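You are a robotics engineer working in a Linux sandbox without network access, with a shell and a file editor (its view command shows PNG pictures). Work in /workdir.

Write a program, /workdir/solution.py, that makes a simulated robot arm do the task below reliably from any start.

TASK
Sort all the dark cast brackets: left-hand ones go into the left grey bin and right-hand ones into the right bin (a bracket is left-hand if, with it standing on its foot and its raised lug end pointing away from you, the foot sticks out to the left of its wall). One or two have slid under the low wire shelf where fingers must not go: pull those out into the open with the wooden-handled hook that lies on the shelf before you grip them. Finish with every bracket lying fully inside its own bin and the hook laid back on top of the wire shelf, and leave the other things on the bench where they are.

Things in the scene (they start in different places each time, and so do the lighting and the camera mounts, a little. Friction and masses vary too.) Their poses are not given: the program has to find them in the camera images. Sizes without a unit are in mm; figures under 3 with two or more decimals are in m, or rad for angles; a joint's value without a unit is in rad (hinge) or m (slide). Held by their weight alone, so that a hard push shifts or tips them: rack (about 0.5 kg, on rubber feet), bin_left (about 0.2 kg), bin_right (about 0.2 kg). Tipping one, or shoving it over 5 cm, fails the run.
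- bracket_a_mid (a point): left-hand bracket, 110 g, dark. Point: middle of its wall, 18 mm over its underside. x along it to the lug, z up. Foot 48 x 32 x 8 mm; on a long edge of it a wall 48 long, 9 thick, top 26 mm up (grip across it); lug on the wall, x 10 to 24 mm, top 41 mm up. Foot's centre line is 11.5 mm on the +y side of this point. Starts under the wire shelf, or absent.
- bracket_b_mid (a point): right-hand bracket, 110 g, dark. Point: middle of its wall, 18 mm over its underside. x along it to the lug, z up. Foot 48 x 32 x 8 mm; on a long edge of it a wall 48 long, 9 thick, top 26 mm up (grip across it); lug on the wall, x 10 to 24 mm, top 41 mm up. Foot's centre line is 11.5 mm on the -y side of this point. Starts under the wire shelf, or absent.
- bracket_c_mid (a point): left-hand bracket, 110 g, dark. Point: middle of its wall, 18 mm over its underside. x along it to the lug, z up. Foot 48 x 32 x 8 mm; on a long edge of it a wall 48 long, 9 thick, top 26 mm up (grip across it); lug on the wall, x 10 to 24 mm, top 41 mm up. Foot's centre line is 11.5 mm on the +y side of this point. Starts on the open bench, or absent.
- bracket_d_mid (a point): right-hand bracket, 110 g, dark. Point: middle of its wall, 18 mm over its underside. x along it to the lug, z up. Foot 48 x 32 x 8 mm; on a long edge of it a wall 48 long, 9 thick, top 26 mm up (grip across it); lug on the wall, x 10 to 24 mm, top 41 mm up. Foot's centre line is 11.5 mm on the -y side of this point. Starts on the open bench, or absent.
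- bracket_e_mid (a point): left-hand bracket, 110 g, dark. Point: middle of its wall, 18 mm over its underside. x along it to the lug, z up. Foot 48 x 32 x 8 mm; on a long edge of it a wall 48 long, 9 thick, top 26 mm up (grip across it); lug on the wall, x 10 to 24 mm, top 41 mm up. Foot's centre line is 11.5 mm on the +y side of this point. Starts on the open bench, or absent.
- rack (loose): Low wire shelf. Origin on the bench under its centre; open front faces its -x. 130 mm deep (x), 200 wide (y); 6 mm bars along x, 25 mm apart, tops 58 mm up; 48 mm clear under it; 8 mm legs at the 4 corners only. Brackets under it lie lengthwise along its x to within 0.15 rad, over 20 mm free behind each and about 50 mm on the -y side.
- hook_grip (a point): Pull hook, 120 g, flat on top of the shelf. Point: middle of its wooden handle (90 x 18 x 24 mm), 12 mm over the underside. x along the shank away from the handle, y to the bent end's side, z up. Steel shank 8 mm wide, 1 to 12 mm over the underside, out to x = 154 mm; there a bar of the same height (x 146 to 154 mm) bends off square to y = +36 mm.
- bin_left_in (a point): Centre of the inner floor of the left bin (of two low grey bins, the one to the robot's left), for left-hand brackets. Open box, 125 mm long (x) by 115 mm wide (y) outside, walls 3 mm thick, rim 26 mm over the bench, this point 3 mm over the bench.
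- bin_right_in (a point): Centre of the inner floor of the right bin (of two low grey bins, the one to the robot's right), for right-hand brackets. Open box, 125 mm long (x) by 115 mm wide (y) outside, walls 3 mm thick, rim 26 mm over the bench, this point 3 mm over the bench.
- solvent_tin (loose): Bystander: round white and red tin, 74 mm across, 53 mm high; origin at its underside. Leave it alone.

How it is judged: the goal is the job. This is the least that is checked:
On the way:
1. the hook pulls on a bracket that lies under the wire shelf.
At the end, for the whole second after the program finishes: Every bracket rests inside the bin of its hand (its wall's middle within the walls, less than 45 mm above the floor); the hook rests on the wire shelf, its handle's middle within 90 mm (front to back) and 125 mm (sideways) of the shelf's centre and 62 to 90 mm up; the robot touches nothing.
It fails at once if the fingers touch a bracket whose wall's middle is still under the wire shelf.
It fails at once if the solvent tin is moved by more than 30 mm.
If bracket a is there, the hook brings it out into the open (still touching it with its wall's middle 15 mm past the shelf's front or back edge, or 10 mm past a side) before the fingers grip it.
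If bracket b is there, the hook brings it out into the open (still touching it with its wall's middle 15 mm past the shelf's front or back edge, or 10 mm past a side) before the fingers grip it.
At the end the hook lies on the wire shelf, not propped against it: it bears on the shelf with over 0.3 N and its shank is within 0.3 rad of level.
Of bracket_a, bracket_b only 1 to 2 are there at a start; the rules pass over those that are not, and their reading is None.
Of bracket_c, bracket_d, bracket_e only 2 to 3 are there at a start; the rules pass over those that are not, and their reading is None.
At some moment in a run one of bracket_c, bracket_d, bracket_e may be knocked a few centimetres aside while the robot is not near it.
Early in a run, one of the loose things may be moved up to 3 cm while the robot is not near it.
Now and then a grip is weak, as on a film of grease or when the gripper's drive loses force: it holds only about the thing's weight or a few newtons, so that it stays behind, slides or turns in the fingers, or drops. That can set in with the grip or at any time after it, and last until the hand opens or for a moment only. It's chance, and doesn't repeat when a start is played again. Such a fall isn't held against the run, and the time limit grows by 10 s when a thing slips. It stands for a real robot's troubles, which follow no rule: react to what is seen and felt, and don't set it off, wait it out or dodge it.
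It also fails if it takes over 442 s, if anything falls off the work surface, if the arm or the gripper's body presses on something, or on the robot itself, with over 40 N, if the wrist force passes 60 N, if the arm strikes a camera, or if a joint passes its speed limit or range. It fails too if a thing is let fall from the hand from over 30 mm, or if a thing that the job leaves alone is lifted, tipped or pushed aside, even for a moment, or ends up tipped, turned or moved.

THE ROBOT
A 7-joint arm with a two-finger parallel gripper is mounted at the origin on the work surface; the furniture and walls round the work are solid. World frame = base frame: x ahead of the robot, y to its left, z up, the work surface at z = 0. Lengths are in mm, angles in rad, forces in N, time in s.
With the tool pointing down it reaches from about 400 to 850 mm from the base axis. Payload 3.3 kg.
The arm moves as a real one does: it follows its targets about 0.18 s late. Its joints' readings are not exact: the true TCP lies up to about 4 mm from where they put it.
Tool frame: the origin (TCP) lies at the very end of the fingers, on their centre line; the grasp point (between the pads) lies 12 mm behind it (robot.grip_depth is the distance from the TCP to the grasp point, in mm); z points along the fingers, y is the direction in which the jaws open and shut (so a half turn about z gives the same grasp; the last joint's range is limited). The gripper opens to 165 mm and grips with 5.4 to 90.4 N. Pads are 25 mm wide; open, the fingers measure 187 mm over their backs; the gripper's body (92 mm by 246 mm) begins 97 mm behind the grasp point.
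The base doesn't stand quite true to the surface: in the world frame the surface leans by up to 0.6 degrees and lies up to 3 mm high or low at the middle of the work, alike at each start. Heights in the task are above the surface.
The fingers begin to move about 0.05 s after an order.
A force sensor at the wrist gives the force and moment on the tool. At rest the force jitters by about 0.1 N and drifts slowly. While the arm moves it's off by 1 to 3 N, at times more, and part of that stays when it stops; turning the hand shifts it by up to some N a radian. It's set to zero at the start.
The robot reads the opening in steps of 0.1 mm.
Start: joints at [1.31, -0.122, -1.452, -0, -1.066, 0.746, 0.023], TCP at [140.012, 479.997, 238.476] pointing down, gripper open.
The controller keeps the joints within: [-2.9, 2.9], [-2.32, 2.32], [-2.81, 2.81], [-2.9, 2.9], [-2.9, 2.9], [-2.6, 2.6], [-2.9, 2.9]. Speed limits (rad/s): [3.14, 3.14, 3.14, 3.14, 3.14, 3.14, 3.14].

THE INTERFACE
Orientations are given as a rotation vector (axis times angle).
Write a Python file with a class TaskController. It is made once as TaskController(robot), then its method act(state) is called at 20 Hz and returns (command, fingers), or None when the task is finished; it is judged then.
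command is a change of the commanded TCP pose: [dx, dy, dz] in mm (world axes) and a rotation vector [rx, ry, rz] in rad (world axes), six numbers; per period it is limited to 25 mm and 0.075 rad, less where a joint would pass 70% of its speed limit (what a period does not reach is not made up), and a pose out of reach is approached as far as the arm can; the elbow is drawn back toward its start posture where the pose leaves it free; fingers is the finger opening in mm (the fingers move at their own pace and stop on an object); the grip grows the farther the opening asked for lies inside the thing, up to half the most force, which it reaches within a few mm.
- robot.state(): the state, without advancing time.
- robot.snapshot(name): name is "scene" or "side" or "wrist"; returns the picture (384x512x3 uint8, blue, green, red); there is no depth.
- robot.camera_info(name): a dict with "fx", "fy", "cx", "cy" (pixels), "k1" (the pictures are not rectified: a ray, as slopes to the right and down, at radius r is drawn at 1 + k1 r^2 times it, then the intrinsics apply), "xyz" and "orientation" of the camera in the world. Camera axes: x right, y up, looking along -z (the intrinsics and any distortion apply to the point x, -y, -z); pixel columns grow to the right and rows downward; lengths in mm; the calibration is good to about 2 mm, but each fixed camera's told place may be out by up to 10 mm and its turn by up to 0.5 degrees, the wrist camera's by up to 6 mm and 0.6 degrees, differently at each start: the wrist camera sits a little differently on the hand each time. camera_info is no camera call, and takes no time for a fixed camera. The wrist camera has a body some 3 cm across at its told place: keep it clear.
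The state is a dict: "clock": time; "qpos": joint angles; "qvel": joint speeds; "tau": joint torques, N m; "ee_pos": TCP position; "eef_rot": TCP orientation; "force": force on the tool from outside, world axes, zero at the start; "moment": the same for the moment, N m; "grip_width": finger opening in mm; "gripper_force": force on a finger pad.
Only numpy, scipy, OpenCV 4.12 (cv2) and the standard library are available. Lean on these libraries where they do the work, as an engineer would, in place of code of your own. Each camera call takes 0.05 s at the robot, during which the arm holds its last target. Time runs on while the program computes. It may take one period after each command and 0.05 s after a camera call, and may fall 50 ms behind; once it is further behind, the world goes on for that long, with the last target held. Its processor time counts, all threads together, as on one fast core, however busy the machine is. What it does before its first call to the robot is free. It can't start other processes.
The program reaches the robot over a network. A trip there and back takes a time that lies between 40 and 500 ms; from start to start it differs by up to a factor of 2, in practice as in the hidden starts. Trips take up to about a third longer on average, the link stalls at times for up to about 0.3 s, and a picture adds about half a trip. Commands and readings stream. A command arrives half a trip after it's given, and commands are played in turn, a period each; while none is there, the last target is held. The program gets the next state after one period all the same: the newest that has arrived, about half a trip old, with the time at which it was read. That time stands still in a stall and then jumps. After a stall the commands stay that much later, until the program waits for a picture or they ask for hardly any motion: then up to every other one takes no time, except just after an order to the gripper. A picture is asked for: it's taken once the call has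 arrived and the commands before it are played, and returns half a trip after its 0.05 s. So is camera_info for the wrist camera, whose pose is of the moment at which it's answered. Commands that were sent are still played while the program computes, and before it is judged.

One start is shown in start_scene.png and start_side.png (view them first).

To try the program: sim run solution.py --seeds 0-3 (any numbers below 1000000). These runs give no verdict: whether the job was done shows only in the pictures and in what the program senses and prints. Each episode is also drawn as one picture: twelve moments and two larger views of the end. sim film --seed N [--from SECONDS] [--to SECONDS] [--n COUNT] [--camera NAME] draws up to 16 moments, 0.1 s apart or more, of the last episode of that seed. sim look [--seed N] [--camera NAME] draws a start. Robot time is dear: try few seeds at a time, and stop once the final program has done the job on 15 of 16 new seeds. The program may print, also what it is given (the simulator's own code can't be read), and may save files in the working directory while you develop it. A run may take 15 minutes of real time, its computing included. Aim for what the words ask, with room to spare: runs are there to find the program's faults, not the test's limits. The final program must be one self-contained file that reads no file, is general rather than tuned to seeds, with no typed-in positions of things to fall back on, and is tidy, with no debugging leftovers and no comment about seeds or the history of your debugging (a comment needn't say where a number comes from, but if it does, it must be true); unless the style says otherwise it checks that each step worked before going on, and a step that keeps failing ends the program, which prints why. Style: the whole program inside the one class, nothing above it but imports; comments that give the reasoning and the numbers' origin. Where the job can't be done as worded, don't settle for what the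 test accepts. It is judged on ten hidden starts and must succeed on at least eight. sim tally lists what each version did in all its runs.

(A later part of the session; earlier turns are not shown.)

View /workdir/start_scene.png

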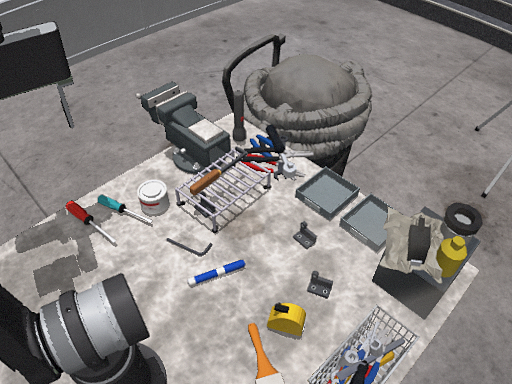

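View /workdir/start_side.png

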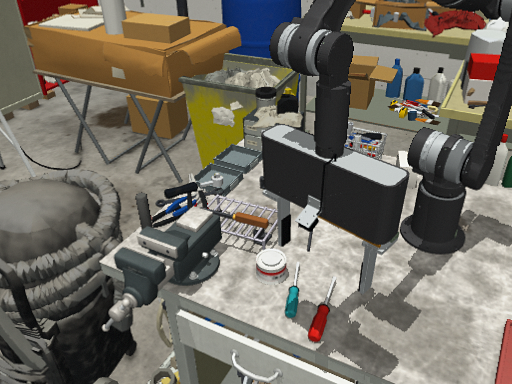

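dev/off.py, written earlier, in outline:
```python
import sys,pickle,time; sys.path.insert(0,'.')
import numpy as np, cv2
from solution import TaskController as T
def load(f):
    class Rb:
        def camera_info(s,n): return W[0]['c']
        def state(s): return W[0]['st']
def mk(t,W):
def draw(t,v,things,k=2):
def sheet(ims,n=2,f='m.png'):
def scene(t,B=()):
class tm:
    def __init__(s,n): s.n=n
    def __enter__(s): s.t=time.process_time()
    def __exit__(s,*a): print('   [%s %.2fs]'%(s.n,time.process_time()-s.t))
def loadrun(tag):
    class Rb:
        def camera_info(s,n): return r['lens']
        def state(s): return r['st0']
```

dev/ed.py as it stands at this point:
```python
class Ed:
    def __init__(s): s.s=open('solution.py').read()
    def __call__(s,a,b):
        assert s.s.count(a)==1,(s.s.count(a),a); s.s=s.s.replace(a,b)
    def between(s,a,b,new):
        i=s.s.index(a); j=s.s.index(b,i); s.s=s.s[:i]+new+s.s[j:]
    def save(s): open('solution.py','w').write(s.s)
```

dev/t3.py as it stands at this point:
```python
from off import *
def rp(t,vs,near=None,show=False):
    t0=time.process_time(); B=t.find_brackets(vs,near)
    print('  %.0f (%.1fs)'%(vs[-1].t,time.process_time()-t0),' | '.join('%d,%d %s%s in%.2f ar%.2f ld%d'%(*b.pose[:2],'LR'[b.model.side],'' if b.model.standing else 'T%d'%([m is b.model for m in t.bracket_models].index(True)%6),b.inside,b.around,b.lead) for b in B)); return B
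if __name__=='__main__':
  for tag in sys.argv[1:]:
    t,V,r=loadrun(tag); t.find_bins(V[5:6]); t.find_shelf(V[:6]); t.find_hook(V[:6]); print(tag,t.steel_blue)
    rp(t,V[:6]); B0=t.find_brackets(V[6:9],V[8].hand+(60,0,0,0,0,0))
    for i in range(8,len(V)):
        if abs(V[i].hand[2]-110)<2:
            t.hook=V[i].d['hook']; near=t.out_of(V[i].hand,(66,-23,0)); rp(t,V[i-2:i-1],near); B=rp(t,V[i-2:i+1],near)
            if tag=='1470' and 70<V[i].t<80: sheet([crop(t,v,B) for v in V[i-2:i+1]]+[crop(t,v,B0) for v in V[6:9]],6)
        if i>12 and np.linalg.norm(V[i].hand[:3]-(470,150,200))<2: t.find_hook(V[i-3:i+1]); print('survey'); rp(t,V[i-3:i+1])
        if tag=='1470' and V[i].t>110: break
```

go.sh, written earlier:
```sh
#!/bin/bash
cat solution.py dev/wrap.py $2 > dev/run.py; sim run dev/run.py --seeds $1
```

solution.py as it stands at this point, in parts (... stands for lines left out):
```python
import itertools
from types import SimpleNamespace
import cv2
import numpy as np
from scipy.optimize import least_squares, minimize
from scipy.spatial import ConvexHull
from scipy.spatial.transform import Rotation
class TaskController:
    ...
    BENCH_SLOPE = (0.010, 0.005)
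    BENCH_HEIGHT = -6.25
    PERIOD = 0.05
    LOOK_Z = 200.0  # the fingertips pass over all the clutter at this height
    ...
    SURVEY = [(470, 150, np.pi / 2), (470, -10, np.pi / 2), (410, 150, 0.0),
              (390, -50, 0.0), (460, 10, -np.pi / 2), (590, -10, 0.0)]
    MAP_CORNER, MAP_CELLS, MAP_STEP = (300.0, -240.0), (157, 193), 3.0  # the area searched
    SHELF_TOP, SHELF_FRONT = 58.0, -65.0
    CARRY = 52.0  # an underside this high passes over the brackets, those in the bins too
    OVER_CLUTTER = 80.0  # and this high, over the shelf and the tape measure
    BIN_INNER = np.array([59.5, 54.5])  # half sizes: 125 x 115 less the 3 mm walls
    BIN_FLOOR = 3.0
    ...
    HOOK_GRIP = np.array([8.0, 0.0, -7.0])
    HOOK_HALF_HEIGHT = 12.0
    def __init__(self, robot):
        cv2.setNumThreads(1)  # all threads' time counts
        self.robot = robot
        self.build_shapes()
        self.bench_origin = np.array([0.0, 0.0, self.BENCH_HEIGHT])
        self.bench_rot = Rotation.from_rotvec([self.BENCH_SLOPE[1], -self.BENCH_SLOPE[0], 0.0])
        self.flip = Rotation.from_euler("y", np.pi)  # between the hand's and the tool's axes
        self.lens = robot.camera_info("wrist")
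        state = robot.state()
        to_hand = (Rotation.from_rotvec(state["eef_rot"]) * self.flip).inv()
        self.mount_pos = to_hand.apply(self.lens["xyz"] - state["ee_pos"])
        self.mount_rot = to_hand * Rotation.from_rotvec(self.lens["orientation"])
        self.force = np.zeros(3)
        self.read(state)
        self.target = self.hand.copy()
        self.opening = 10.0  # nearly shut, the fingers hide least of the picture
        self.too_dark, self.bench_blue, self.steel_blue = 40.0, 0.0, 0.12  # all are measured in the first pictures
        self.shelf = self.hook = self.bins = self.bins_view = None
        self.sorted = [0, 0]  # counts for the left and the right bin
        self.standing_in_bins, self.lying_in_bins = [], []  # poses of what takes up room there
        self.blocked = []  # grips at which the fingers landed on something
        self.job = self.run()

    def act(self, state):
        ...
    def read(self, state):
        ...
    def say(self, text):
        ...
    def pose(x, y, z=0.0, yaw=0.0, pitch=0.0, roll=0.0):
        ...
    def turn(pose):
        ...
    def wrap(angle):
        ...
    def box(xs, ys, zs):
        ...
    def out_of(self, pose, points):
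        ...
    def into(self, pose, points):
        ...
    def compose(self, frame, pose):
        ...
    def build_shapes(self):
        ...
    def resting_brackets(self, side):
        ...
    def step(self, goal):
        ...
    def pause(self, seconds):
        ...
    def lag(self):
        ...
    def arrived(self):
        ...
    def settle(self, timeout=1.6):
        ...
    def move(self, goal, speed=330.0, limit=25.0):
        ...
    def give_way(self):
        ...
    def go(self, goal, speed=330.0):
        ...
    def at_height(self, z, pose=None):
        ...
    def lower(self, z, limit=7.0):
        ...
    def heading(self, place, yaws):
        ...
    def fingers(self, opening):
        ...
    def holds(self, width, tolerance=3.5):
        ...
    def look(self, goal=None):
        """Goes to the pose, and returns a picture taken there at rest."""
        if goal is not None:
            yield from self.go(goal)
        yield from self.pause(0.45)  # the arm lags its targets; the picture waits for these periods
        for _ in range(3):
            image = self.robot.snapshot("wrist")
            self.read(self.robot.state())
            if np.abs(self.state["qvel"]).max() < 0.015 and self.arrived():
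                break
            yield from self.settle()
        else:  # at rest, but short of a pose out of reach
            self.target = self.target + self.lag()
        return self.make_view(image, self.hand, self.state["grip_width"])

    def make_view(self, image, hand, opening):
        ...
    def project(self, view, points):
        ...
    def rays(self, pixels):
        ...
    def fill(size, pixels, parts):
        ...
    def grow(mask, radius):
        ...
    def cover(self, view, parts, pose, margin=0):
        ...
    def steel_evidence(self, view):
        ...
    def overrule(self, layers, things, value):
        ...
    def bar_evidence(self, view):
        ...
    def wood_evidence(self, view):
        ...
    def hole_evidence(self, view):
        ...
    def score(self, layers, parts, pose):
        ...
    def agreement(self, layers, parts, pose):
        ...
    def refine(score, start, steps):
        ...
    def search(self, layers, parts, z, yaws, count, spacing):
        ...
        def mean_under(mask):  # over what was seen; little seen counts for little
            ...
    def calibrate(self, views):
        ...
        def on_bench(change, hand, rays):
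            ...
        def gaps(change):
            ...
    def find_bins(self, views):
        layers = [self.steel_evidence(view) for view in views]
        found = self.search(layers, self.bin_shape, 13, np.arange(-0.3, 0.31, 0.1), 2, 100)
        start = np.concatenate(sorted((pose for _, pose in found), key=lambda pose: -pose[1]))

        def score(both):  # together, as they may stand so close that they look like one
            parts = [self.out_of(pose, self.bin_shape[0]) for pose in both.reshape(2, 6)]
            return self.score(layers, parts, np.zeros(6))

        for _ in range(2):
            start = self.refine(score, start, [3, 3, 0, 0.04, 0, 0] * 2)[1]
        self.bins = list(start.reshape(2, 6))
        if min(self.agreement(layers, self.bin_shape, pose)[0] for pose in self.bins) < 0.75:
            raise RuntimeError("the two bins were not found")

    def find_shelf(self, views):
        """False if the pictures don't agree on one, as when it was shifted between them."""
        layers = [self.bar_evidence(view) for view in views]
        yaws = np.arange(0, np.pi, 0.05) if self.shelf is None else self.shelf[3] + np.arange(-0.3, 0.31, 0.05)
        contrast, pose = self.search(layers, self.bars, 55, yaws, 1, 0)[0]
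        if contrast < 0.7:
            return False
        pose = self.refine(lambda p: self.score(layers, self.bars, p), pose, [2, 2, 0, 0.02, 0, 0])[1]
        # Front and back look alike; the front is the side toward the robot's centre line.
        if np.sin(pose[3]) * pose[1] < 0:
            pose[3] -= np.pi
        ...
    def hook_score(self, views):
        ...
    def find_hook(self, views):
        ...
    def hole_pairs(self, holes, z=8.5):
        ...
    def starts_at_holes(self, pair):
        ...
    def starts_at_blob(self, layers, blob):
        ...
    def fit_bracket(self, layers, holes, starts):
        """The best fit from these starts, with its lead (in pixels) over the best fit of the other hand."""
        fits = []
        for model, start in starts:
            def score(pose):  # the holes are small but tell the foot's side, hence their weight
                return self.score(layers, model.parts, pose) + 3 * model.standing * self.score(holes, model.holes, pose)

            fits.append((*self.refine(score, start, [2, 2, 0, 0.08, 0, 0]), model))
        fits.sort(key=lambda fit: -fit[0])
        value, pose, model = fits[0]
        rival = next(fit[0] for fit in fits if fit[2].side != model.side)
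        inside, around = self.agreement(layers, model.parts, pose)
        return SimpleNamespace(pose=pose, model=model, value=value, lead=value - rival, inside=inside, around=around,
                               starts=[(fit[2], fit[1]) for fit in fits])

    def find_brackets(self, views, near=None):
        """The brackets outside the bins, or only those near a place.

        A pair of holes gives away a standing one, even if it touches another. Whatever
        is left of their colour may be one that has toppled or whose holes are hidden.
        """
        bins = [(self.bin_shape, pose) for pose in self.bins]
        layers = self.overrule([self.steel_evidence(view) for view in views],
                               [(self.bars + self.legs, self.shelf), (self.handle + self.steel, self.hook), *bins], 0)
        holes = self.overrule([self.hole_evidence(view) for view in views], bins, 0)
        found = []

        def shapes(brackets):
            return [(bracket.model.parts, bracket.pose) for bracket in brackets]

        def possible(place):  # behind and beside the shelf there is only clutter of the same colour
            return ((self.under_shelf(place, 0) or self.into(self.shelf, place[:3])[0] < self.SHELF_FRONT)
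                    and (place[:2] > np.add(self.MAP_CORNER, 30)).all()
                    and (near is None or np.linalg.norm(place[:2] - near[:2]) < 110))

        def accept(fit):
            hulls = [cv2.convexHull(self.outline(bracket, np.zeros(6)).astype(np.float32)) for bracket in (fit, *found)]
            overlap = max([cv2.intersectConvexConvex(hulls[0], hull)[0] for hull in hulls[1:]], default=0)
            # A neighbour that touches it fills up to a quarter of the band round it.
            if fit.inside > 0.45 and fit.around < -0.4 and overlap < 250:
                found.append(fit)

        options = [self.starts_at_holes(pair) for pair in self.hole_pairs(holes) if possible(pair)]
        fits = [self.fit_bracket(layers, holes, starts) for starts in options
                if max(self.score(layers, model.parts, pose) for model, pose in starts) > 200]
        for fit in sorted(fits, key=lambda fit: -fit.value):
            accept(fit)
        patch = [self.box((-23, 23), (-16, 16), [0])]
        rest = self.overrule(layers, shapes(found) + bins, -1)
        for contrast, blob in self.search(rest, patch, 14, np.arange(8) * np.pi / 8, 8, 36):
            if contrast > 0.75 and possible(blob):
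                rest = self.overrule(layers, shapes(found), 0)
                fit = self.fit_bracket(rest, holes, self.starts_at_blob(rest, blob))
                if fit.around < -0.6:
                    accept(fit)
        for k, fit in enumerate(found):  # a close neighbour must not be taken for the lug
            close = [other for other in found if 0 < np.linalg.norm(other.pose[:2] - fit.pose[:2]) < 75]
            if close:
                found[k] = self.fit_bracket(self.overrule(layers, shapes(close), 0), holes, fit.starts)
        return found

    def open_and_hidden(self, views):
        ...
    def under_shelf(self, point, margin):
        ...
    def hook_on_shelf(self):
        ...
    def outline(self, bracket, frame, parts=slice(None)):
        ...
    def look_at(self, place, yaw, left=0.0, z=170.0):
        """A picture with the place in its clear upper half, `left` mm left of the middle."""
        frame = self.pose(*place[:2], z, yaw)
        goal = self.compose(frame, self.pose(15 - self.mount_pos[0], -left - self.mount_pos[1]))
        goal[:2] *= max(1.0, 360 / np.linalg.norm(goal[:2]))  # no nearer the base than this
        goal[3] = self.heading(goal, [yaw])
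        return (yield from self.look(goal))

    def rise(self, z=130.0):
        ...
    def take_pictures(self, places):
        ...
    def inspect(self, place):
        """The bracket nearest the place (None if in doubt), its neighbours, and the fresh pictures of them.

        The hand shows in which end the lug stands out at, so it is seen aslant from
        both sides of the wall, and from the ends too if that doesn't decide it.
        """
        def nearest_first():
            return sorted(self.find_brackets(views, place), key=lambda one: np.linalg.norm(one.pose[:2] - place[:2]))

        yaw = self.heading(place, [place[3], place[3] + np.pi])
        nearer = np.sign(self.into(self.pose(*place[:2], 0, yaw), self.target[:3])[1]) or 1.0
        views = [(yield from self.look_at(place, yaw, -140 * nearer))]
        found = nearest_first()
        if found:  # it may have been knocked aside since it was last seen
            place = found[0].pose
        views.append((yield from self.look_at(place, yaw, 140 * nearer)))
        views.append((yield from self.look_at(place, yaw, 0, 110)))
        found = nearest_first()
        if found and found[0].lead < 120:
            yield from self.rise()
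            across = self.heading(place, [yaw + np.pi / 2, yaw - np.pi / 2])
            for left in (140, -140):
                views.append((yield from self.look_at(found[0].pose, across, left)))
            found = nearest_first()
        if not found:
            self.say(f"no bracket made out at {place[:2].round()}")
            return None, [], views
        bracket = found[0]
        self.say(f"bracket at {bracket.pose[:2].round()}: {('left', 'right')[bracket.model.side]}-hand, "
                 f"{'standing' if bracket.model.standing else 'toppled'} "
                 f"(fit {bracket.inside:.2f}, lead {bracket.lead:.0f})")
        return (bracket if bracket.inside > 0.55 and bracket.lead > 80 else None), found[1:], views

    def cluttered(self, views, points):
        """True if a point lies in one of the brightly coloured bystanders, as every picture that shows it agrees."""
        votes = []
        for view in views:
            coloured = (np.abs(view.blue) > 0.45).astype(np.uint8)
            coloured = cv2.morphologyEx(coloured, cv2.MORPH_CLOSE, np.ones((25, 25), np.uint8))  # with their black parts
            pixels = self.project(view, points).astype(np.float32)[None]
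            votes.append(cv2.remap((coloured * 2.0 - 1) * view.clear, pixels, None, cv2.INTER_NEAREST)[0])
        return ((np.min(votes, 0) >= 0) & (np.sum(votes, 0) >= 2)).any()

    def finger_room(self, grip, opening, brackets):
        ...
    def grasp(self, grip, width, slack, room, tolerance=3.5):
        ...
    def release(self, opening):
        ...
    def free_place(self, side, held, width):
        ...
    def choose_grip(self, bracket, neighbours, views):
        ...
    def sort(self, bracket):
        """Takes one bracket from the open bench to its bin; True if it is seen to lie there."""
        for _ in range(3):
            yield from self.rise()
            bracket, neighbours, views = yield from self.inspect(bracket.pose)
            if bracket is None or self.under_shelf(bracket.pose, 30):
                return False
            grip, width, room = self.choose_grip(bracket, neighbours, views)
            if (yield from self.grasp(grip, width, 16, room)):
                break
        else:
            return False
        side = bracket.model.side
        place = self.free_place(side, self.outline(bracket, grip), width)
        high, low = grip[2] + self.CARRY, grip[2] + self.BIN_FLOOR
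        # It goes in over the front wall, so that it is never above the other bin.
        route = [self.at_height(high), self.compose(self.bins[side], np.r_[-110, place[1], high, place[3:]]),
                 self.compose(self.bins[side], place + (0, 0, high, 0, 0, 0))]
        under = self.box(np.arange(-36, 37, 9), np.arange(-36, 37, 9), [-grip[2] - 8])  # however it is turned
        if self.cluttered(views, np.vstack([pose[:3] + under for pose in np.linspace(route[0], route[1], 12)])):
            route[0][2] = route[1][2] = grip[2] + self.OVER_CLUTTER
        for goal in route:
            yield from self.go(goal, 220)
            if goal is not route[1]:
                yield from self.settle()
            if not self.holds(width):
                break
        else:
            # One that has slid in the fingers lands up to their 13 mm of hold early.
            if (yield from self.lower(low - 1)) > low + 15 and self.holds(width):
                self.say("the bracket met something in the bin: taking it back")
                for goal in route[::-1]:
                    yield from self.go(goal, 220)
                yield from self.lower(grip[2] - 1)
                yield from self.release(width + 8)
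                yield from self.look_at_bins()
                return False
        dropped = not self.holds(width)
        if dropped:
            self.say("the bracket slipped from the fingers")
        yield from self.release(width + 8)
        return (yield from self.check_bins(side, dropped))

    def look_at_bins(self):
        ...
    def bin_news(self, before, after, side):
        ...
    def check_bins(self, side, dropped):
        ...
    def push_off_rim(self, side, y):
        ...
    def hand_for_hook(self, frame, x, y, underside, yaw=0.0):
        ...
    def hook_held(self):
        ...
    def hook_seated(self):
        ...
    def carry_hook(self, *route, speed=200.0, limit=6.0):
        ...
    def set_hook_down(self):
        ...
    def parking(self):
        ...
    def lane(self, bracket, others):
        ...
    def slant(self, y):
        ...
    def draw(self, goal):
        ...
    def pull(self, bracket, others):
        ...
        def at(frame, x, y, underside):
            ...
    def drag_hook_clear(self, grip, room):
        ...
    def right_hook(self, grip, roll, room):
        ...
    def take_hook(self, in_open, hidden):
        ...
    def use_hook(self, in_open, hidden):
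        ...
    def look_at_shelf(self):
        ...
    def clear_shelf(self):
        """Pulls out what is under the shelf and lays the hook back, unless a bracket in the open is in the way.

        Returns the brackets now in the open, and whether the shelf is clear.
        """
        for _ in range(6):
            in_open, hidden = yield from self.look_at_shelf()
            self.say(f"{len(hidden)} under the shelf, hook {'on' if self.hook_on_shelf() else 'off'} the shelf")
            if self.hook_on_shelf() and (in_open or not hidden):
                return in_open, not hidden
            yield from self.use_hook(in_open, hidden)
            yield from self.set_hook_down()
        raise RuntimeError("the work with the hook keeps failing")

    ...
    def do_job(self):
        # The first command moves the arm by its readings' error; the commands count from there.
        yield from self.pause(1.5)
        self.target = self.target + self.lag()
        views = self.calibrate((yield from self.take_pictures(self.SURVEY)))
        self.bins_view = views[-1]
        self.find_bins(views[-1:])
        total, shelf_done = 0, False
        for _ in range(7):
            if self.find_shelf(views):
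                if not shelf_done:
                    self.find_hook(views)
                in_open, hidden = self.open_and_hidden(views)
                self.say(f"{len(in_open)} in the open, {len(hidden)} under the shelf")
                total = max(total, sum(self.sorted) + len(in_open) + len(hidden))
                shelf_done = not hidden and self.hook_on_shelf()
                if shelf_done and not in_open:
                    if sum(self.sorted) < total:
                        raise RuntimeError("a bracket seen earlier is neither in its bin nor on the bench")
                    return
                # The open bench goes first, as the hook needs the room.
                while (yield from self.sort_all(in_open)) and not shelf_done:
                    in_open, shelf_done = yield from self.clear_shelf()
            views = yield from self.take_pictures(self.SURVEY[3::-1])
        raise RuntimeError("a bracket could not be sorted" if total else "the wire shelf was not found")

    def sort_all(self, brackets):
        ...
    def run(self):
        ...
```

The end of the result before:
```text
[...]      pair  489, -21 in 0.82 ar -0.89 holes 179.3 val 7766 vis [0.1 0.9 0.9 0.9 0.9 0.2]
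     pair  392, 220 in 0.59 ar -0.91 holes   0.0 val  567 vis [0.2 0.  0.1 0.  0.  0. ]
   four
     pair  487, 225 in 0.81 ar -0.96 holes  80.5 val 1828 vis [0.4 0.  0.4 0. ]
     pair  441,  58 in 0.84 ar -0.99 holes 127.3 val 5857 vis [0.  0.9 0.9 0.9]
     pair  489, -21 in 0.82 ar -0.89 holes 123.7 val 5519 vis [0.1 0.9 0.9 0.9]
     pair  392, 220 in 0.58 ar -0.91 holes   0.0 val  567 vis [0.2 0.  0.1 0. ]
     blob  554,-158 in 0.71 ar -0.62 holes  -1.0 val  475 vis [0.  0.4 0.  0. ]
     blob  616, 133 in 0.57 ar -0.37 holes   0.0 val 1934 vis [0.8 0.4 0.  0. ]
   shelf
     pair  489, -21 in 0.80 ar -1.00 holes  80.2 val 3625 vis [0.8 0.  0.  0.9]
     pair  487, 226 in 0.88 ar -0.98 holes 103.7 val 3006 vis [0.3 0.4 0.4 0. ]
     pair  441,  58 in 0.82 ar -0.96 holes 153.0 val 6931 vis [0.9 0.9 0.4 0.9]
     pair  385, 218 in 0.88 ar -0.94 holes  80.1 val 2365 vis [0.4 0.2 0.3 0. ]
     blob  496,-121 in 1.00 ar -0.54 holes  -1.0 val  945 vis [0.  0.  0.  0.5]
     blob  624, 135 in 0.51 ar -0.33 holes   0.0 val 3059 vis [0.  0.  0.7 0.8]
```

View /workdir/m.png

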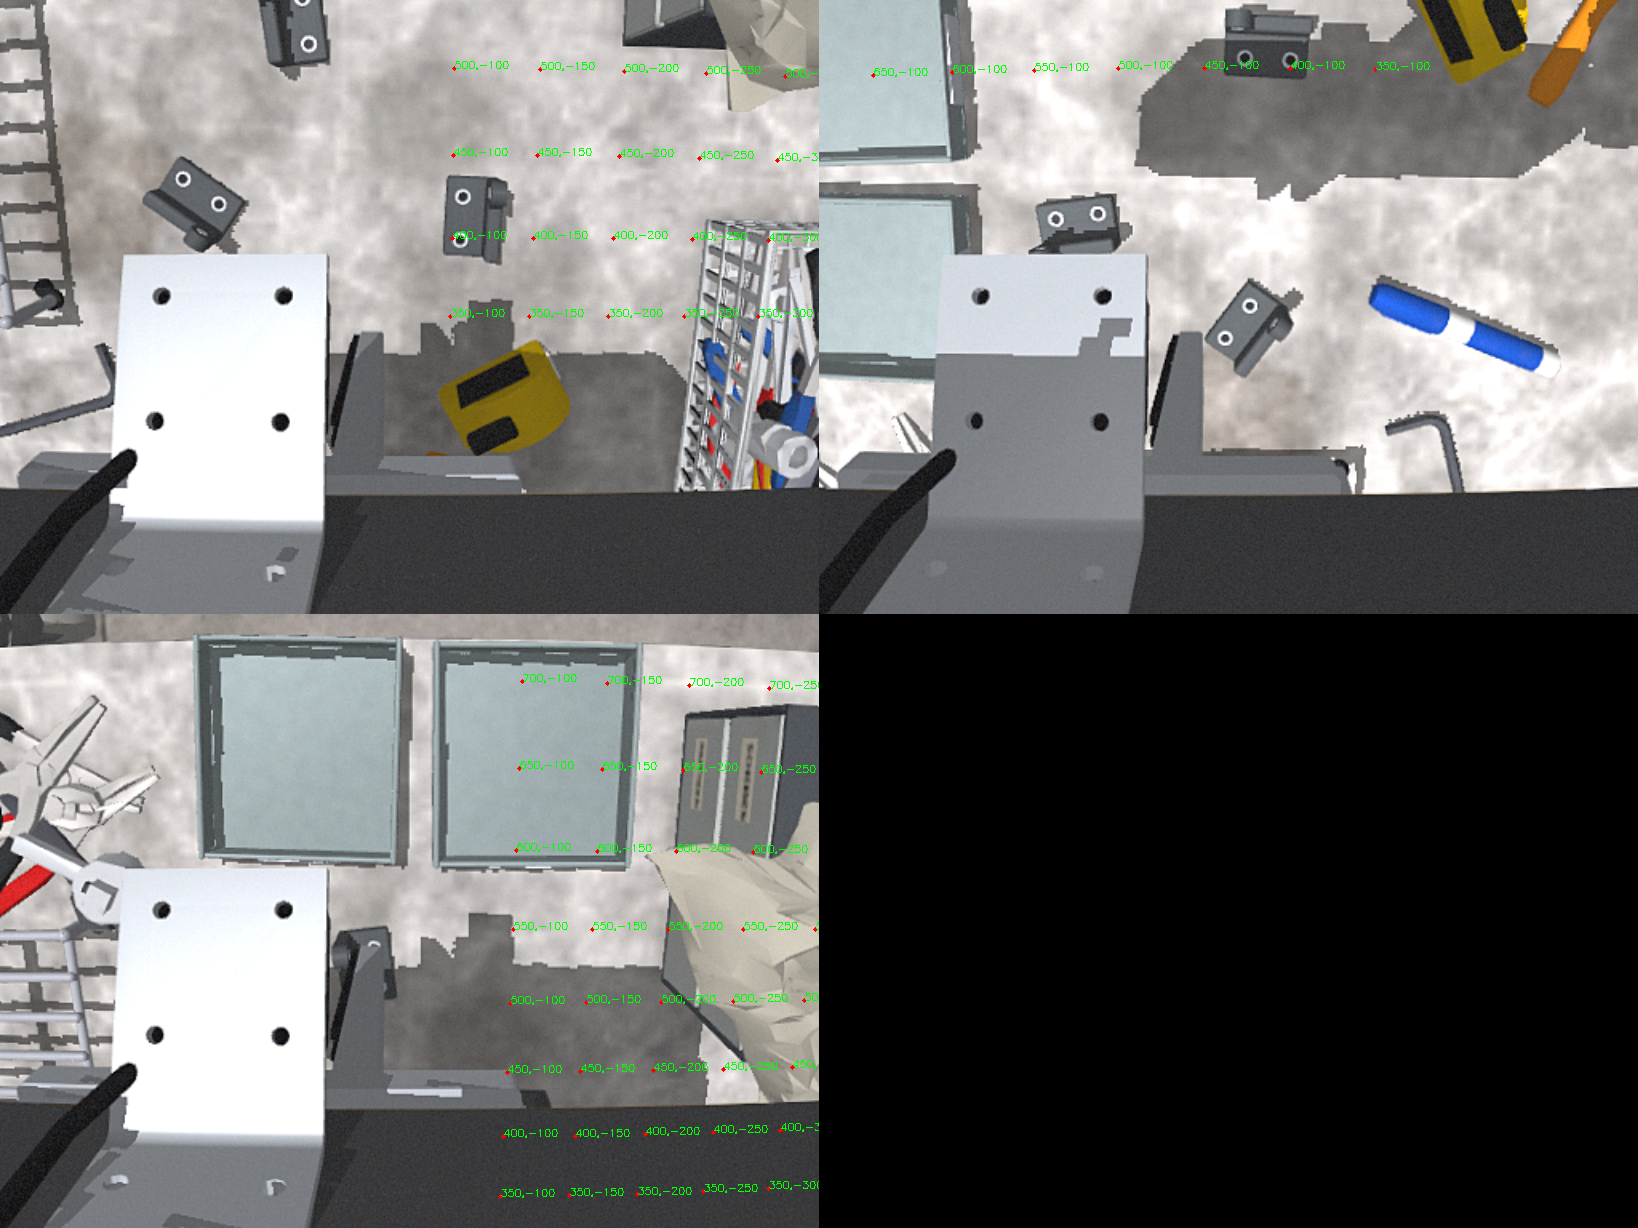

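```bash
cd /workdir && cat > dev/t14.py <<'EOF'
from off import *
import pickle
t,V,r=loadrun('1799'); v=V[5]
for z in (60,80,100,120): print(z,t.project(v,np.array([[683,-200,z]]))*1.6)
def ray(v,u,w,z):
    d=t.rays(np.array([[u/1.6,w/1.6]]))@v.rot.T; return v.pos+d[0]*(z-v.pos[2])/d[0,2]
for z in (60,80,100): print('rag',z,ray(V[3],728,110,z),ray(V[5],648,241,z),ray(V[5],815,490,z))
print(t.mount_pos)
EOF
python3 dev/t14.py; cat > dev/t15.py <<'EOF'
from off import *
t,V,r=loadrun('3696'); t.find_bins(V[5:6]); t.find_shelf(V[:6]); t.find_hook(V[:6]); S=V[-4:]; t.find_shelf(S); t.find_hook(S)
print(t.too_dark)
sheet([crop(t,v,[],np.array([400,209.])) for v in S[:3]],3)
EOF
python3 dev/t15.py
```

View /workdir/m.png

```text
60 [[733.28  97.95]]
80 [[751.82  96.91]]
100 [[772.53  95.8 ]]
120 [[795.77  94.62]]
rag 60 [ 477.6  -237.35   60.  ] [ 608.28 -160.51   60.  ] [ 456.7  -280.94   60.  ]
rag 80 [ 477.12 -228.08   80.  ] [ 611.72 -153.34   80.  ] [ 468.76 -266.93   80.  ]
rag 100 [ 476.64 -218.8   100.  ] [ 615.17 -146.17  100.  ] [ 480.82 -252.91  100.  ]
[ 79.15 -24.36 211.94]
50.15
```

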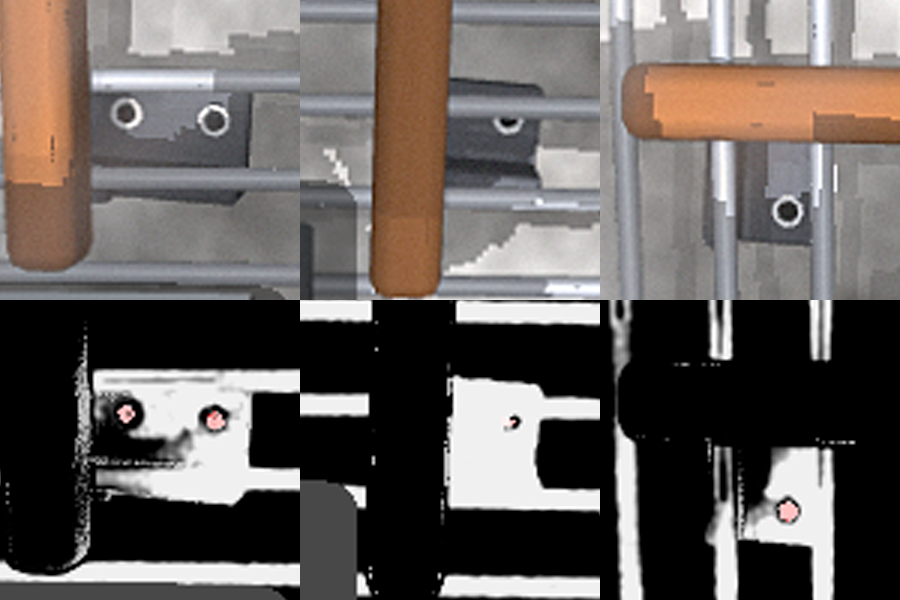

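```bash
cd /workdir && cp solution.py dev/sol_v14.py && cat > dev/e22.py <<'EOF'
import sys; sys.path.insert(0,'dev')
from ed import Ed
rep=Ed()
rep('''            coloured = cv2.morphologyEx(coloured, cv2.MORPH_CLOSE, np.ones((25, 25), np.uint8))  # with their black parts
''','''            coloured = cv2.morphologyEx(coloured, cv2.MORPH_CLOSE, np.ones((25, 25), np.uint8))  # adds black parts
''')
rep('''        inside, around = self.agreement(layers, model.parts, pose)
        return SimpleNamespace(pose=pose, model=model, value=value, lead=value - rival, inside=inside, around=around,
                               starts=[(fit[2], fit[1]) for fit in fits])
''','''        inside, around = self.agreement(layers, model.parts, pose)
        if model.standing and self.score(holes, model.holes, pose) > 5:
            # Nothing else on the bench has such holes. A neighbour may fill a quarter of the band round it.
            real = inside > 0.25 and around < -0.4
        elif self.under_shelf(pose, 0):
            real = inside > 0.55 and around < -0.9
        else:  # a corner of something dark at a picture's edge must not pass: 900 pixels are most of a bracket
            real = inside > 0.5 and around < -0.65 and value > 900 + 200 * (around > -0.85)
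        return SimpleNamespace(pose=pose, model=model, value=value, lead=value - rival, inside=inside, real=real,
                               starts=[(fit[2], fit[1]) for fit in fits])
'''.replace(" + 200 * (around > -0.85)",""))
rep('''        layers = self.overrule([self.steel_evidence(view) for view in views],
                               [(self.bars + self.legs, self.shelf), (self.handle + self.steel, self.hook), *bins], 0)
''','''        layers = [self.steel_evidence(view) for view in views]
        if self.hook is not None:  # in strong light the handle's glow cancels the blue of what is next to it
            for view, evidence in layers:
                evidence[self.cover(view, self.handle, self.hook, 20) & (evidence < 0) & (view.blue > 0.01)] = 0
        layers = self.overrule(layers, [(self.bars + self.legs, self.shelf), (self.handle + self.steel, self.hook),
                                        *bins], 0)
''')
rep.between('''        def possible(place):''','''        options = [self.starts_at_holes''','''        def possible(place):  # behind and beside the shelf and the bins there is only clutter of the same colour
            x, y, _ = self.into(self.shelf, place[:3])
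            before_bins = min(self.into(pose, place[:3])[0] for pose in self.bins) < -self.BIN_INNER[0]
            return ((self.under_shelf(place, 0) and y > -70 or x < self.SHELF_FRONT and before_bins)
                    and (place[:2] > np.add(self.MAP_CORNER, 30)).all()
                    and (near is None or np.linalg.norm(place[:2] - near[:2]) < 110))

        def accept(fit):
            hulls = [cv2.convexHull(self.outline(bracket, np.zeros(6)).astype(np.float32)) for bracket in (fit, *found)]
            overlap = max([cv2.intersectConvexConvex(hulls[0], hull)[0] for hull in hulls[1:]], default=0)
            if fit.real and possible(fit.pose) and overlap < 250:
                found.append(fit)

''')
rep("for model, pose in starts) > 200]","for model, pose in starts) > 100]")
rep('''                fit = self.fit_bracket(rest, holes, self.starts_at_blob(rest, blob))
                if fit.around < -0.6:
                    accept(fit)
''','''                accept(self.fit_bracket(rest, holes, self.starts_at_blob(rest, blob)))
''')
rep('''        goal[:2] *= max(1.0, 360 / np.linalg.norm(goal[:2]))  # no nearer the base than this
''','''        x, y, _ = self.into(self.bins[1], goal[:3])
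        goal[1] += max(0, min(x + 220, -y - 50))  # tall clutter stands to the right of the bins
        goal[:2] *= max(1.0, 360 / np.linalg.norm(goal[:2]))  # no nearer the base than this
''')
rep.between('''        yaw = self.heading(place, [place[3], place[3] + np.pi])
        nearer''','''        if found and found[0].lead < 120:''','''        for _ in range(2):
            yield from self.rise()
            yaw = self.heading(place, [place[3], place[3] + np.pi])
            nearer = np.sign(self.into(self.pose(*place[:2], 0, yaw), self.target[:3])[1]) or 1.0
            views = []
            for left, z in ((-140 * nearer, 170), (140 * nearer, 170), (0, 110)):
                views.append((yield from self.look_at(place, yaw, left, z)))
            found = nearest_first()
            if not found or np.linalg.norm(found[0].pose[:2] - place[:2]) < 15:
                break
            place = found[0].pose  # it has been knocked aside since it was last seen: aim again
''')
rep("bracket.inside > 0.55 and bracket.lead > 80","bracket.inside > 0.4 and bracket.lead > 80")
rep('''        for _ in range(3):
            yield from self.rise()
            bracket, neighbours''','''        for _ in range(3):
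            bracket, neighbours''')
rep('''                shelf_done = not hidden and self.hook_on_shelf()
''','''                shelf_done &= not hidden  # only the close pictures can show the shelf to be clear
''')
rep.save()
EOF
python3 dev/e22.py; awk 'length>120' solution.py; cat > dev/t16.py <<'EOF'
from off import *
for tag in sys.argv[1:]:
    t,V,r=loadrun(tag); t.find_bins(V[5:6]); t.find_shelf(V[:6]); t.find_hook(V[:6]); print(tag)
    for n,S in (('six',V[:6]),('four',V[:4]),('shelf',V[-4:])):
        t.find_shelf(S); t.find_hook(S); t0=time.process_time(); B=sorted(t.find_brackets(S),key=lambda b:-b.pose[1])
        print('  %5s %.1fs'%(n,time.process_time()-t0),' | '.join('%.1f,%.1f %s%s %.2f'%(*b.pose[:2],'LR'[b.model.side],'' if b.model.standing else 'T',b.inside) for b in B))
EOF
python3 dev/t16.py 1799 6844 6133 3696 2675 24432 7408 3793 11482 9496; python3 dev/t3.py fa fb 22820 1470
```

```text
1799
    six 0.9s 382.1,228.1 R 0.96 | 420.2,56.1 L 0.83 | 527.5,-3.1 R 0.86 | 415.7,-116.0 L 0.85
   four 1.5s 382.6,228.3 R 0.95 | 420.1,56.1 L 0.83 | 527.8,-3.0 R 0.85 | 415.4,-115.9 L 0.83
  shelf 2.4s 383.2,228.0 R 0.94 | 420.0,55.3 L 0.82 | 524.6,-3.3 L 0.83
6844
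    six 0.9s 384.5,205.8 R 0.56 | 423.5,58.0 L 0.61 | 422.7,-109.6 R 0.72
   four 1.1s 384.6,206.1 R 0.55 | 423.1,57.9 L 0.62 | 420.3,-108.4 L 0.70
  shelf 1.1s 385.0,205.6 R 0.62 | 423.8,57.5 L 0.64
6133
    six 1.5s 486.8,214.3 R 0.87 | 399.5,211.5 R 1.00 | 435.0,53.3 L 0.82 | 505.9,-44.7 L 0.83 | 418.2,-106.9 L 0.84
   four 1.9s 486.9,214.2 R 0.83 | 400.0,211.6 R 1.00 | 434.8,53.3 L 0.82 | 505.8,-44.7 L 0.83 | 418.1,-106.9 L 0.85
  shelf 2.3s 486.8,214.1 R 0.85 | 398.5,213.8 L 0.95 | 434.8,52.9 L 0.81 | 506.1,-44.9 L 0.82
3696
    six 1.2s 498.0,232.7 L 0.61 | 398.4,209.0 R 0.50 | 482.3,-21.1 L 0.72 | 427.5,-152.4 R 0.76
   four 1.1s 497.7,232.6 L 0.60 | 398.4,209.0 R 0.50 | 482.3,-21.3 L 0.73 | 427.1,-152.1 R 0.76
  shelf 1.8s 498.1,232.9 L 0.69 | 400.7,209.0 R 0.48 | 482.6,-21.0 L 0.73
2675
    six 1.1s 386.1,221.0 R 0.91 | 429.2,66.3 R 0.82 | 478.4,-30.9 L 0.83 | 415.1,-106.3 L 0.82
   four 1.5s 386.1,221.0 R 0.91 | 429.1,66.2 R 0.83 | 478.4,-31.0 L 0.84 | 415.1,-106.3 L 0.83
  shelf 2.0s 386.7,220.7 R 0.88 | 429.3,66.2 R 0.80 | 468.4,25.1 R 0.79
24432
    six 1.4s 391.2,220.9 R 0.71 | 431.6,74.4 R 0.73 | 493.6,-19.2 L 0.78 | 374.9,-124.2 L 0.38
   four 1.1s 391.2,221.1 R 0.70 | 431.7,74.6 R 0.75 | 493.4,-19.2 L 0.81
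  shelf 1.9s 391.7,220.6 R 0.62 | 431.9,74.7 R 0.81 | 493.8,-18.7 L 0.80
7408
    six 1.1s 493.0,239.7 L 0.84 | 435.8,60.7 L 0.80 | 503.0,-19.6 L 0.80 | 409.1,-129.1 R 0.84
   four 0.7s 493.0,239.3 L 0.86 | 435.8,60.9 L 0.82 | 502.9,-19.9 L 0.82 | 408.8,-129.1 R 0.82
  shelf 1.7s 493.6,239.9 L 0.84 | 478.5,24.0 L 0.84 | 503.4,-19.4 L 0.82
3793
    six 1.2s 392.2,211.7 R 0.94 | 497.1,210.2 L 0.89 | 432.2,65.2 R 0.80 | 521.7,-69.3 L 0.50
   four 1.1s 392.2,211.7 R 0.94 | 497.3,210.3 L 0.87 | 431.9,65.2 R 0.80 | 521.6,-69.4 L 0.30
  shelf 1.8s 392.6,211.7 R 0.93 | 497.6,207.3 R 0.88 | 432.1,65.1 R 0.81 | 522.5,-69.6 L 0.80
11482
    six 1.2s 395.5,226.1 R 0.83 | 448.2,56.8 L 0.77 | 482.0,-29.6 R 0.80 | 413.2,-133.1 L 0.79
   four 1.5s 395.5,226.1 R 0.83 | 448.2,56.9 L 0.78 | 482.1,-29.8 R 0.83 | 412.5,-132.9 L 0.75
  shelf 1.4s 396.1,225.7 R 0.75 | 448.4,56.7 L 0.78 | 482.3,-30.2 R 0.77
9496
    six 1.2s 487.2,226.4 L 0.84 | 393.0,217.3 L 0.59 | 441.9,58.6 L 0.84 | 489.3,-21.8 L 0.82
   four 1.6s 487.5,225.8 L 0.84 | 393.0,217.4 L 0.59 | 441.7,58.4 L 0.84 | 489.2,-21.9 L 0.82
  shelf 1.8s 487.7,226.2 L 0.89 | 385.9,218.8 R 0.90 | 441.9,58.2 L 0.82 | 489.9,-21.8 L 0.80
fa 0.1612914502620697
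Traceback (most recent call last):
  File "/workdir/dev/t3.py", line 8, in <module>
    rp(t,V[:6]); B0=t.find_brackets(V[6:9],V[8].hand+(60,0,0,0,0,0))
    ~~^^^^^^^^^
  File "/workdir/dev/t3.py", line 4, in rp
    print('  %.0f (%.1fs)'%(vs[-1].t,time.process_time()-t0),' | '.join('%d,%d %s%s in%.2f ar%.2f ld%d'%(*b.pose[:2],'LR'[b.model.side],'' if b.model.standing else 'T%d'%([m is b.model for m in t.bracket_models].index(True)%6),b.inside,b.around,b.lead) for b in B)); return B
                                                             ~~~~~~~~~~^^^^^^^^^^^^^^^^^^^^^^^^^^^^^^^^^^^^^^^^^^^^^^^^^^^^^^^^^^^^^^^^^^^^^^^^^^^^^^^^^^^^^^^^^^^^^^^^^^^^^^^^^^^^^^^^^^^^^^^^^^^^^^^^^^^^^^^^^^^^^^^^^^^^^^^^^^^^^^^^^^^^^^^^^^^^^^^^^^^^^^^^^^^^^^^^^
  File "/workdir/dev/t3.py", line 4, in <genexpr>
    print('  %.0f (%.1fs)'%(vs[-1].t,time.process_time()-t0),' | '.join('%d,%d %s%s in%.2f ar%.2f ld%d'%(*b.pose[:2],'LR'[b.model.side],'' if b.model.standing else 'T%d'%([m is b.model for m in t.bracket_models].index(True)%6),b.inside,b.around,b.lead) for b in B)); return B
                                                                                                                                                                                                                                            ^^^^^^^^
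AttributeError: 'types.SimpleNamespace' object has no attribute 'around'
```

```bash
cd /workdir && sed -i "s/ ar%.2f ld%d/ v%d ld%d/; s/b.inside,b.around,b.lead/b.inside,b.value,b.lead/" dev/t3.py && python3 dev/t3.py fa fb 22820 1470 5829
```

```text
fa 0.1612914502620697
  25 (1.1s) 499,-23 R in0.80 v7473 ld380 | 435,60 L in0.77 v5808 ld164 | 407,-124 L in0.82 v4290 ld5 | 479,208 R in0.84 v2044 ld56 | 392,215 L in0.96 v575 ld7
  31 (0.5s) 500,-22 R in0.81 v2522 ld208 | 435,60 L in0.82 v1831 ld72
  37 (1.5s) 499,-22 R in0.81 v7290 ld242 | 434,60 L in0.79 v3105 ld87
  55 (0.9s) 434,60 L in0.73 v1752 ld34 | 441,-47 RT1 in0.87 v2026 ld312
  61 (1.1s) 435,60 L in0.79 v7115 ld275 | 441,-47 RT1 in0.82 v4623 ld941
  80 (0.7s) 381,-89 L in0.82 v2589 ld259 | 434,-46 RT1 in0.89 v1997 ld100
  85 (1.6s) 381,-89 L in0.82 v7382 ld365 | 432,-47 RT1 in0.85 v6059 ld798 | 485,-40 LT1 in0.84 v1881 ld376
survey
  112 (2.8s) 437,10 L in0.82 v5326 ld128 | 479,208 R in0.79 v1588 ld46 | 490,-45 LT1 in0.83 v4275 ld807 | 432,-48 RT1 in0.84 v3359 ld665 | 393,214 L in0.95 v602 ld23
  119 (1.4s) 437,9 L in0.82 v2013 ld9 | 491,-46 LT1 in0.81 v1877 ld213 | 431,-50 RT1 in0.90 v1903 ld341
  124 (3.2s) 438,10 L in0.83 v7498 ld289 | 491,-45 LT1 in0.84 v5978 ld941 | 432,-48 RT1 in0.84 v6561 ld1284
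  152 (1.1s) 432,-46 RT1 in0.83 v2286 ld122 | 491,-44 RT4 in0.90 v2363 ld28
  158 (2.0s) 432,-47 RT1 in0.83 v6651 ld1083 | 491,-44 LT1 in0.83 v6730 ld1209
  177 (0.7s) 432,-46 LT4 in0.89 v2338 ld42
  182 (0.9s) 431,-47 RT1 in0.84 v6743 ld1266
survey
  215 (1.0s) 571,18 L in0.81 v4061 ld113 | 479,209 R in0.80 v1620 ld53 | 393,214 L in0.97 v606 ld12
  219 (0.3s) 570,19 L in0.82 v2387 ld116
  225 (0.7s) 571,19 L in0.82 v7170 ld171
survey
  247 (1.0s) 569,37 L in0.80 v4280 ld62 | 479,209 R in0.80 v1633 ld58 | 393,214 L in0.93 v594 ld25
  252 (0.3s) 568,38 L in0.83 v2511 ld96
  259 (0.8s) 569,39 L in0.83 v7345 ld125
  325 (0.4s) 571,14 LT1 in0.91 v2366 ld96
  331 (1.3s) 572,14 LT1 in0.86 v6786 ld1316
fb 0.12299321591854095
  26 (0.8s) 490,-23 L in0.74 v6661 ld143 | 413,-115 L in0.85 v4978 ld90 | 487,231 L in0.86 v2498 ld37
  34 (0.3s) 544,-9 L in0.83 v2613 ld162
  40 (0.5s) 543,-9 L in0.83 v7403 ld211
  67 (0.2s) 413,-114 L in0.84 v2546 ld217
  72 (0.6s) 412,-114 L in0.83 v7550 ld206
22820 0.12084419280290604
  23 (2.1s) 434,64 R in0.76 v6075 ld209 | 404,-127 L in0.78 v3956 ld98 | 488,242 L in0.77 v2149 ld37 | 385,222 R in0.90 v475 ld56
  32 (0.4s) 434,63 R in0.72 v1847 ld46
  37 (0.6s) 434,63 R in0.77 v7142 ld272
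  62 (0.5s) 404,-125 L in0.83 v2637 ld211
  68 (0.9s) 404,-125 L in0.79 v7455 ld244
  104 (0.3s) 572,0 L in0.81 v2352 ld82
  110 (1.5s) 574,0 L in0.84 v7182 ld82
  266 (0.2s) 486,102 L in0.81 v2433 ld189 | 408,103 R in0.76 v1911 ld21
  271 (0.5s) 487,103 L in0.81 v7365 ld252 | 408,104 R in0.79 v6945 ld197
  296 (0.3s) 410,105 R in0.77 v2412 ld220
  301 (0.6s) 409,104 R in0.73 v6858 ld181
survey
  333 (0.8s) 
1470 0.11058112233877182
  24 (1.1s) 501,-10 L in0.65 v6120 ld123 | 406,-114 R in0.74 v5085 ld94 | 444,64 L in0.61 v4663 ld47 | 490,204 R in0.78 v2725 ld37 | 403,197 L in0.92 v1331 ld9
  34 (0.7s) 502,-9 L in0.52 v1693 ld175
  40 (0.7s) 502,-10 L in0.64 v6017 ld225 | 444,62 R in0.61 v4304 ld5
  64 (0.2s) 406,-113 R in0.77 v2434 ld219
  69 (0.4s) 407,-114 R in0.66 v6160 ld222
  93 (0.2s) 445,65 L in0.69 v1782 ld8
  99 (0.9s) 444,64 L in0.65 v5930 ld151
5829 0.12134236097335815
  23 (0.8s) 433,62 L in0.81 v6244 ld82 | 411,-101 L in0.84 v5025 ld87 | 493,-12 R in0.37 v3509 ld282 | 497,210 L in0.85 v2619 ld28 | 393,214 R in0.92 v988 ld85
  31 (0.4s) 432,62 L in0.79 v1912 ld27
  35 (0.4s) 434,62 L in0.83 v6974 ld182
  55 (0.2s) 411,-101 L in0.81 v1990 ld2
  60 (0.4s) 411,-101 L in0.83 v7325 ld217
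  95 (0.2s) 534,-20 R in0.84 v2554 ld197
  100 (0.9s) 535,-18 R in0.85 v7514 ld206
  193 (0.3s) 495,81 L in0.85 v2481 ld169 | 416,80 R in0.81 v1974 ld14
  198 (0.6s) 496,82 L in0.84 v7333 ld203 | 416,81 R in0.84 v7180 ld196
  223 (0.3s) 419,81 R in0.85 v2567 ld211
  228 (0.6s) 417,80 R in0.82 v7404 ld179
survey
  258 (0.3s)
```

```bash
cd /workdir && cat > dev/e23.py <<'EOF'
import sys; sys.path.insert(0,'dev')
from ed import Ed
rep=Ed()
rep('''        self.blocked = []  # grips at which the fingers landed on something
''','''        self.blocked = []  # grips at which the fingers landed on something
        self.hook_used = False
''')
rep('''            if self.hook_on_shelf() and (in_open or not hidden):
                return in_open, not hidden
''','''            if not hidden and not self.hook_used:
                raise RuntimeError("there should be a bracket under the shelf, but none can be made out")
            if self.hook_on_shelf() and (in_open or not hidden):
                return in_open, not hidden
            self.hook_used = True
''')
rep.save()
EOF
python3 dev/e23.py; dev/go.sh 103,201
```

```text
seed 103: ran (194.07 s, 9.49 s of it while the program computed)
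  peaks (forces smoothed over 0.04 s; joint_speed as a share of its limit): {'wrist_N': 6.24, 'joint_speed': 0.55}
  printed:
    tag 6844 [138.98797338 479.55515478 235.85749282]
    mount [ 2.   3.9 -1.6] [ 2.7 -2.8  4.5]
      24.1 s    shelf [462.48 213.44   1.67]
      24.1 s    hook [418.37 223.74  70.     0.13   0.     0.  ]
      24.1 s  2 in the open, 1 under the shelf
      33.5 s  bracket at [423.  57.]: left-hand, standing (fit 0.59, lead 259)
      55.7 s  1 in the left bin
      69.2 s  bracket at [ 437. -147.]: right-hand, standing (fit 0.67, lead 198)
      90.0 s  1 in the right bin
      99.6 s    shelf [462.73 213.47   1.68]
      99.6 s    hook [419.17 223.21  70.     0.14   0.     0.  ]
      99.6 s  1 under the shelf, hook on the shelf
     112.2 s  pulling out the bracket at [385. 205.]
     112.2 s    in shelf: [-27.7  55. ] [23.6 92.2] side 1 in 0.64 lead 160
     127.9 s    draw force span [1.3 1.2 1. ]
     149.4 s    shelf [462.49 213.78   1.67]
     149.4 s    hook [407.96 195.26  70.     0.11   0.     0.  ]
     149.4 s  0 under the shelf, hook on the shelf
     159.1 s  bracket at [420.  79.]: right-hand, standing (fit 0.65, lead 153)
     181.5 s  2 in the right bin
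     191.9 s    shelf [462.62 213.79   1.67]
     191.9 s  0 in the open, 0 under the shelf
     191.9 s  done: 1 left-hand and 2 right-hand brackets sorted
seed 201: ran (223.7 s, 11.55 s of it while the program computed)
  peaks (forces smoothed over 0.04 s; joint_speed as a share of its limit): {'wrist_N': 6.36, 'joint_speed': 0.54}
  printed:
    tag 3696 [138.98995617 479.56029258 235.86923258]
    mount [ 0.4 -0.8 -0.4] [ 9.   0.3 13.1]
      23.5 s    shelf [472.66 220.48   1.63]
      23.5 s    hook [421.58 225.49  70.     0.06   0.     0.  ]
      23.5 s  2 in the open, 2 under the shelf
      33.4 s  bracket at [483. -21.]: left-hand, standing (fit 0.57, lead 198)
      53.5 s  1 in the left bin
      60.3 s  bracket at [ 427. -152.]: right-hand, standing (fit 0.56, lead 280)
      80.4 s  1 in the right bin
      89.5 s    shelf [472.7  220.75   1.64]
      89.5 s    hook [422.23 225.58  70.     0.05   0.     0.  ]
      89.5 s  2 under the shelf, hook on the shelf
     102.0 s  pulling out the bracket at [400. 209.]
     102.0 s    in shelf: [-34.5  49.9] [16.5 86.5] side 1 in 0.47 lead 95
     102.0 s    in shelf: [-15.2 -37. ] [32.8 -4.9] side 0 in 0.67 lead 6
     116.7 s    draw force span [0.8 1.  1. ]
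     118.9 s  pulling out the bracket at [498. 233.]
     118.9 s    in shelf: [-15.2 -37. ] [32.8 -4.9] side 0 in 0.67 lead 6
     133.8 s    draw force span [0.8 1.2 1. ]
     154.5 s    shelf [472.73 221.51   1.64]
     154.5 s    hook [416.5  204.49  70.     0.07   0.     0.  ]
     154.5 s  0 under the shelf, hook on the shelf
     162.7 s  bracket at [507.  92.]: left-hand, standing (fit 0.47, lead 200)
     182.4 s  2 in the left bin
     189.6 s  bracket at [432.  88.]: right-hand, standing (fit 0.56, lead 156)
     211.6 s  2 in the right bin
     221.3 s    shelf [472.77 220.86   1.63]
     221.3 s  0 in the open, 0 under the shelf
     221.3 s  done: 2 left-hand and 2 right-hand brackets sorted
seed 103 drawn, picture: /workdir/pics/film_37_103.png
seed 201 drawn, picture: /workdir/pics/film_37_201.png
2 run
```

```bash
cd /workdir && cat > dev/t17.py <<'EOF'
from off import *
ims=[]
for tag in sys.argv[1:]:
    r=pickle.load(open('data/r%s.pkl'%tag,'rb')); d=[d for d in r['D'] if np.linalg.norm(d['hand'][:3]-(590,-10,200))<3][-1]
    ims.append(cv2.resize(d['im'][:190,100:430],None,fx=3,fy=3,interpolation=cv2.INTER_CUBIC))
sheet(ims,1)
EOF
python3 dev/t17.py 3696 6844
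```

View /workdir/m.png

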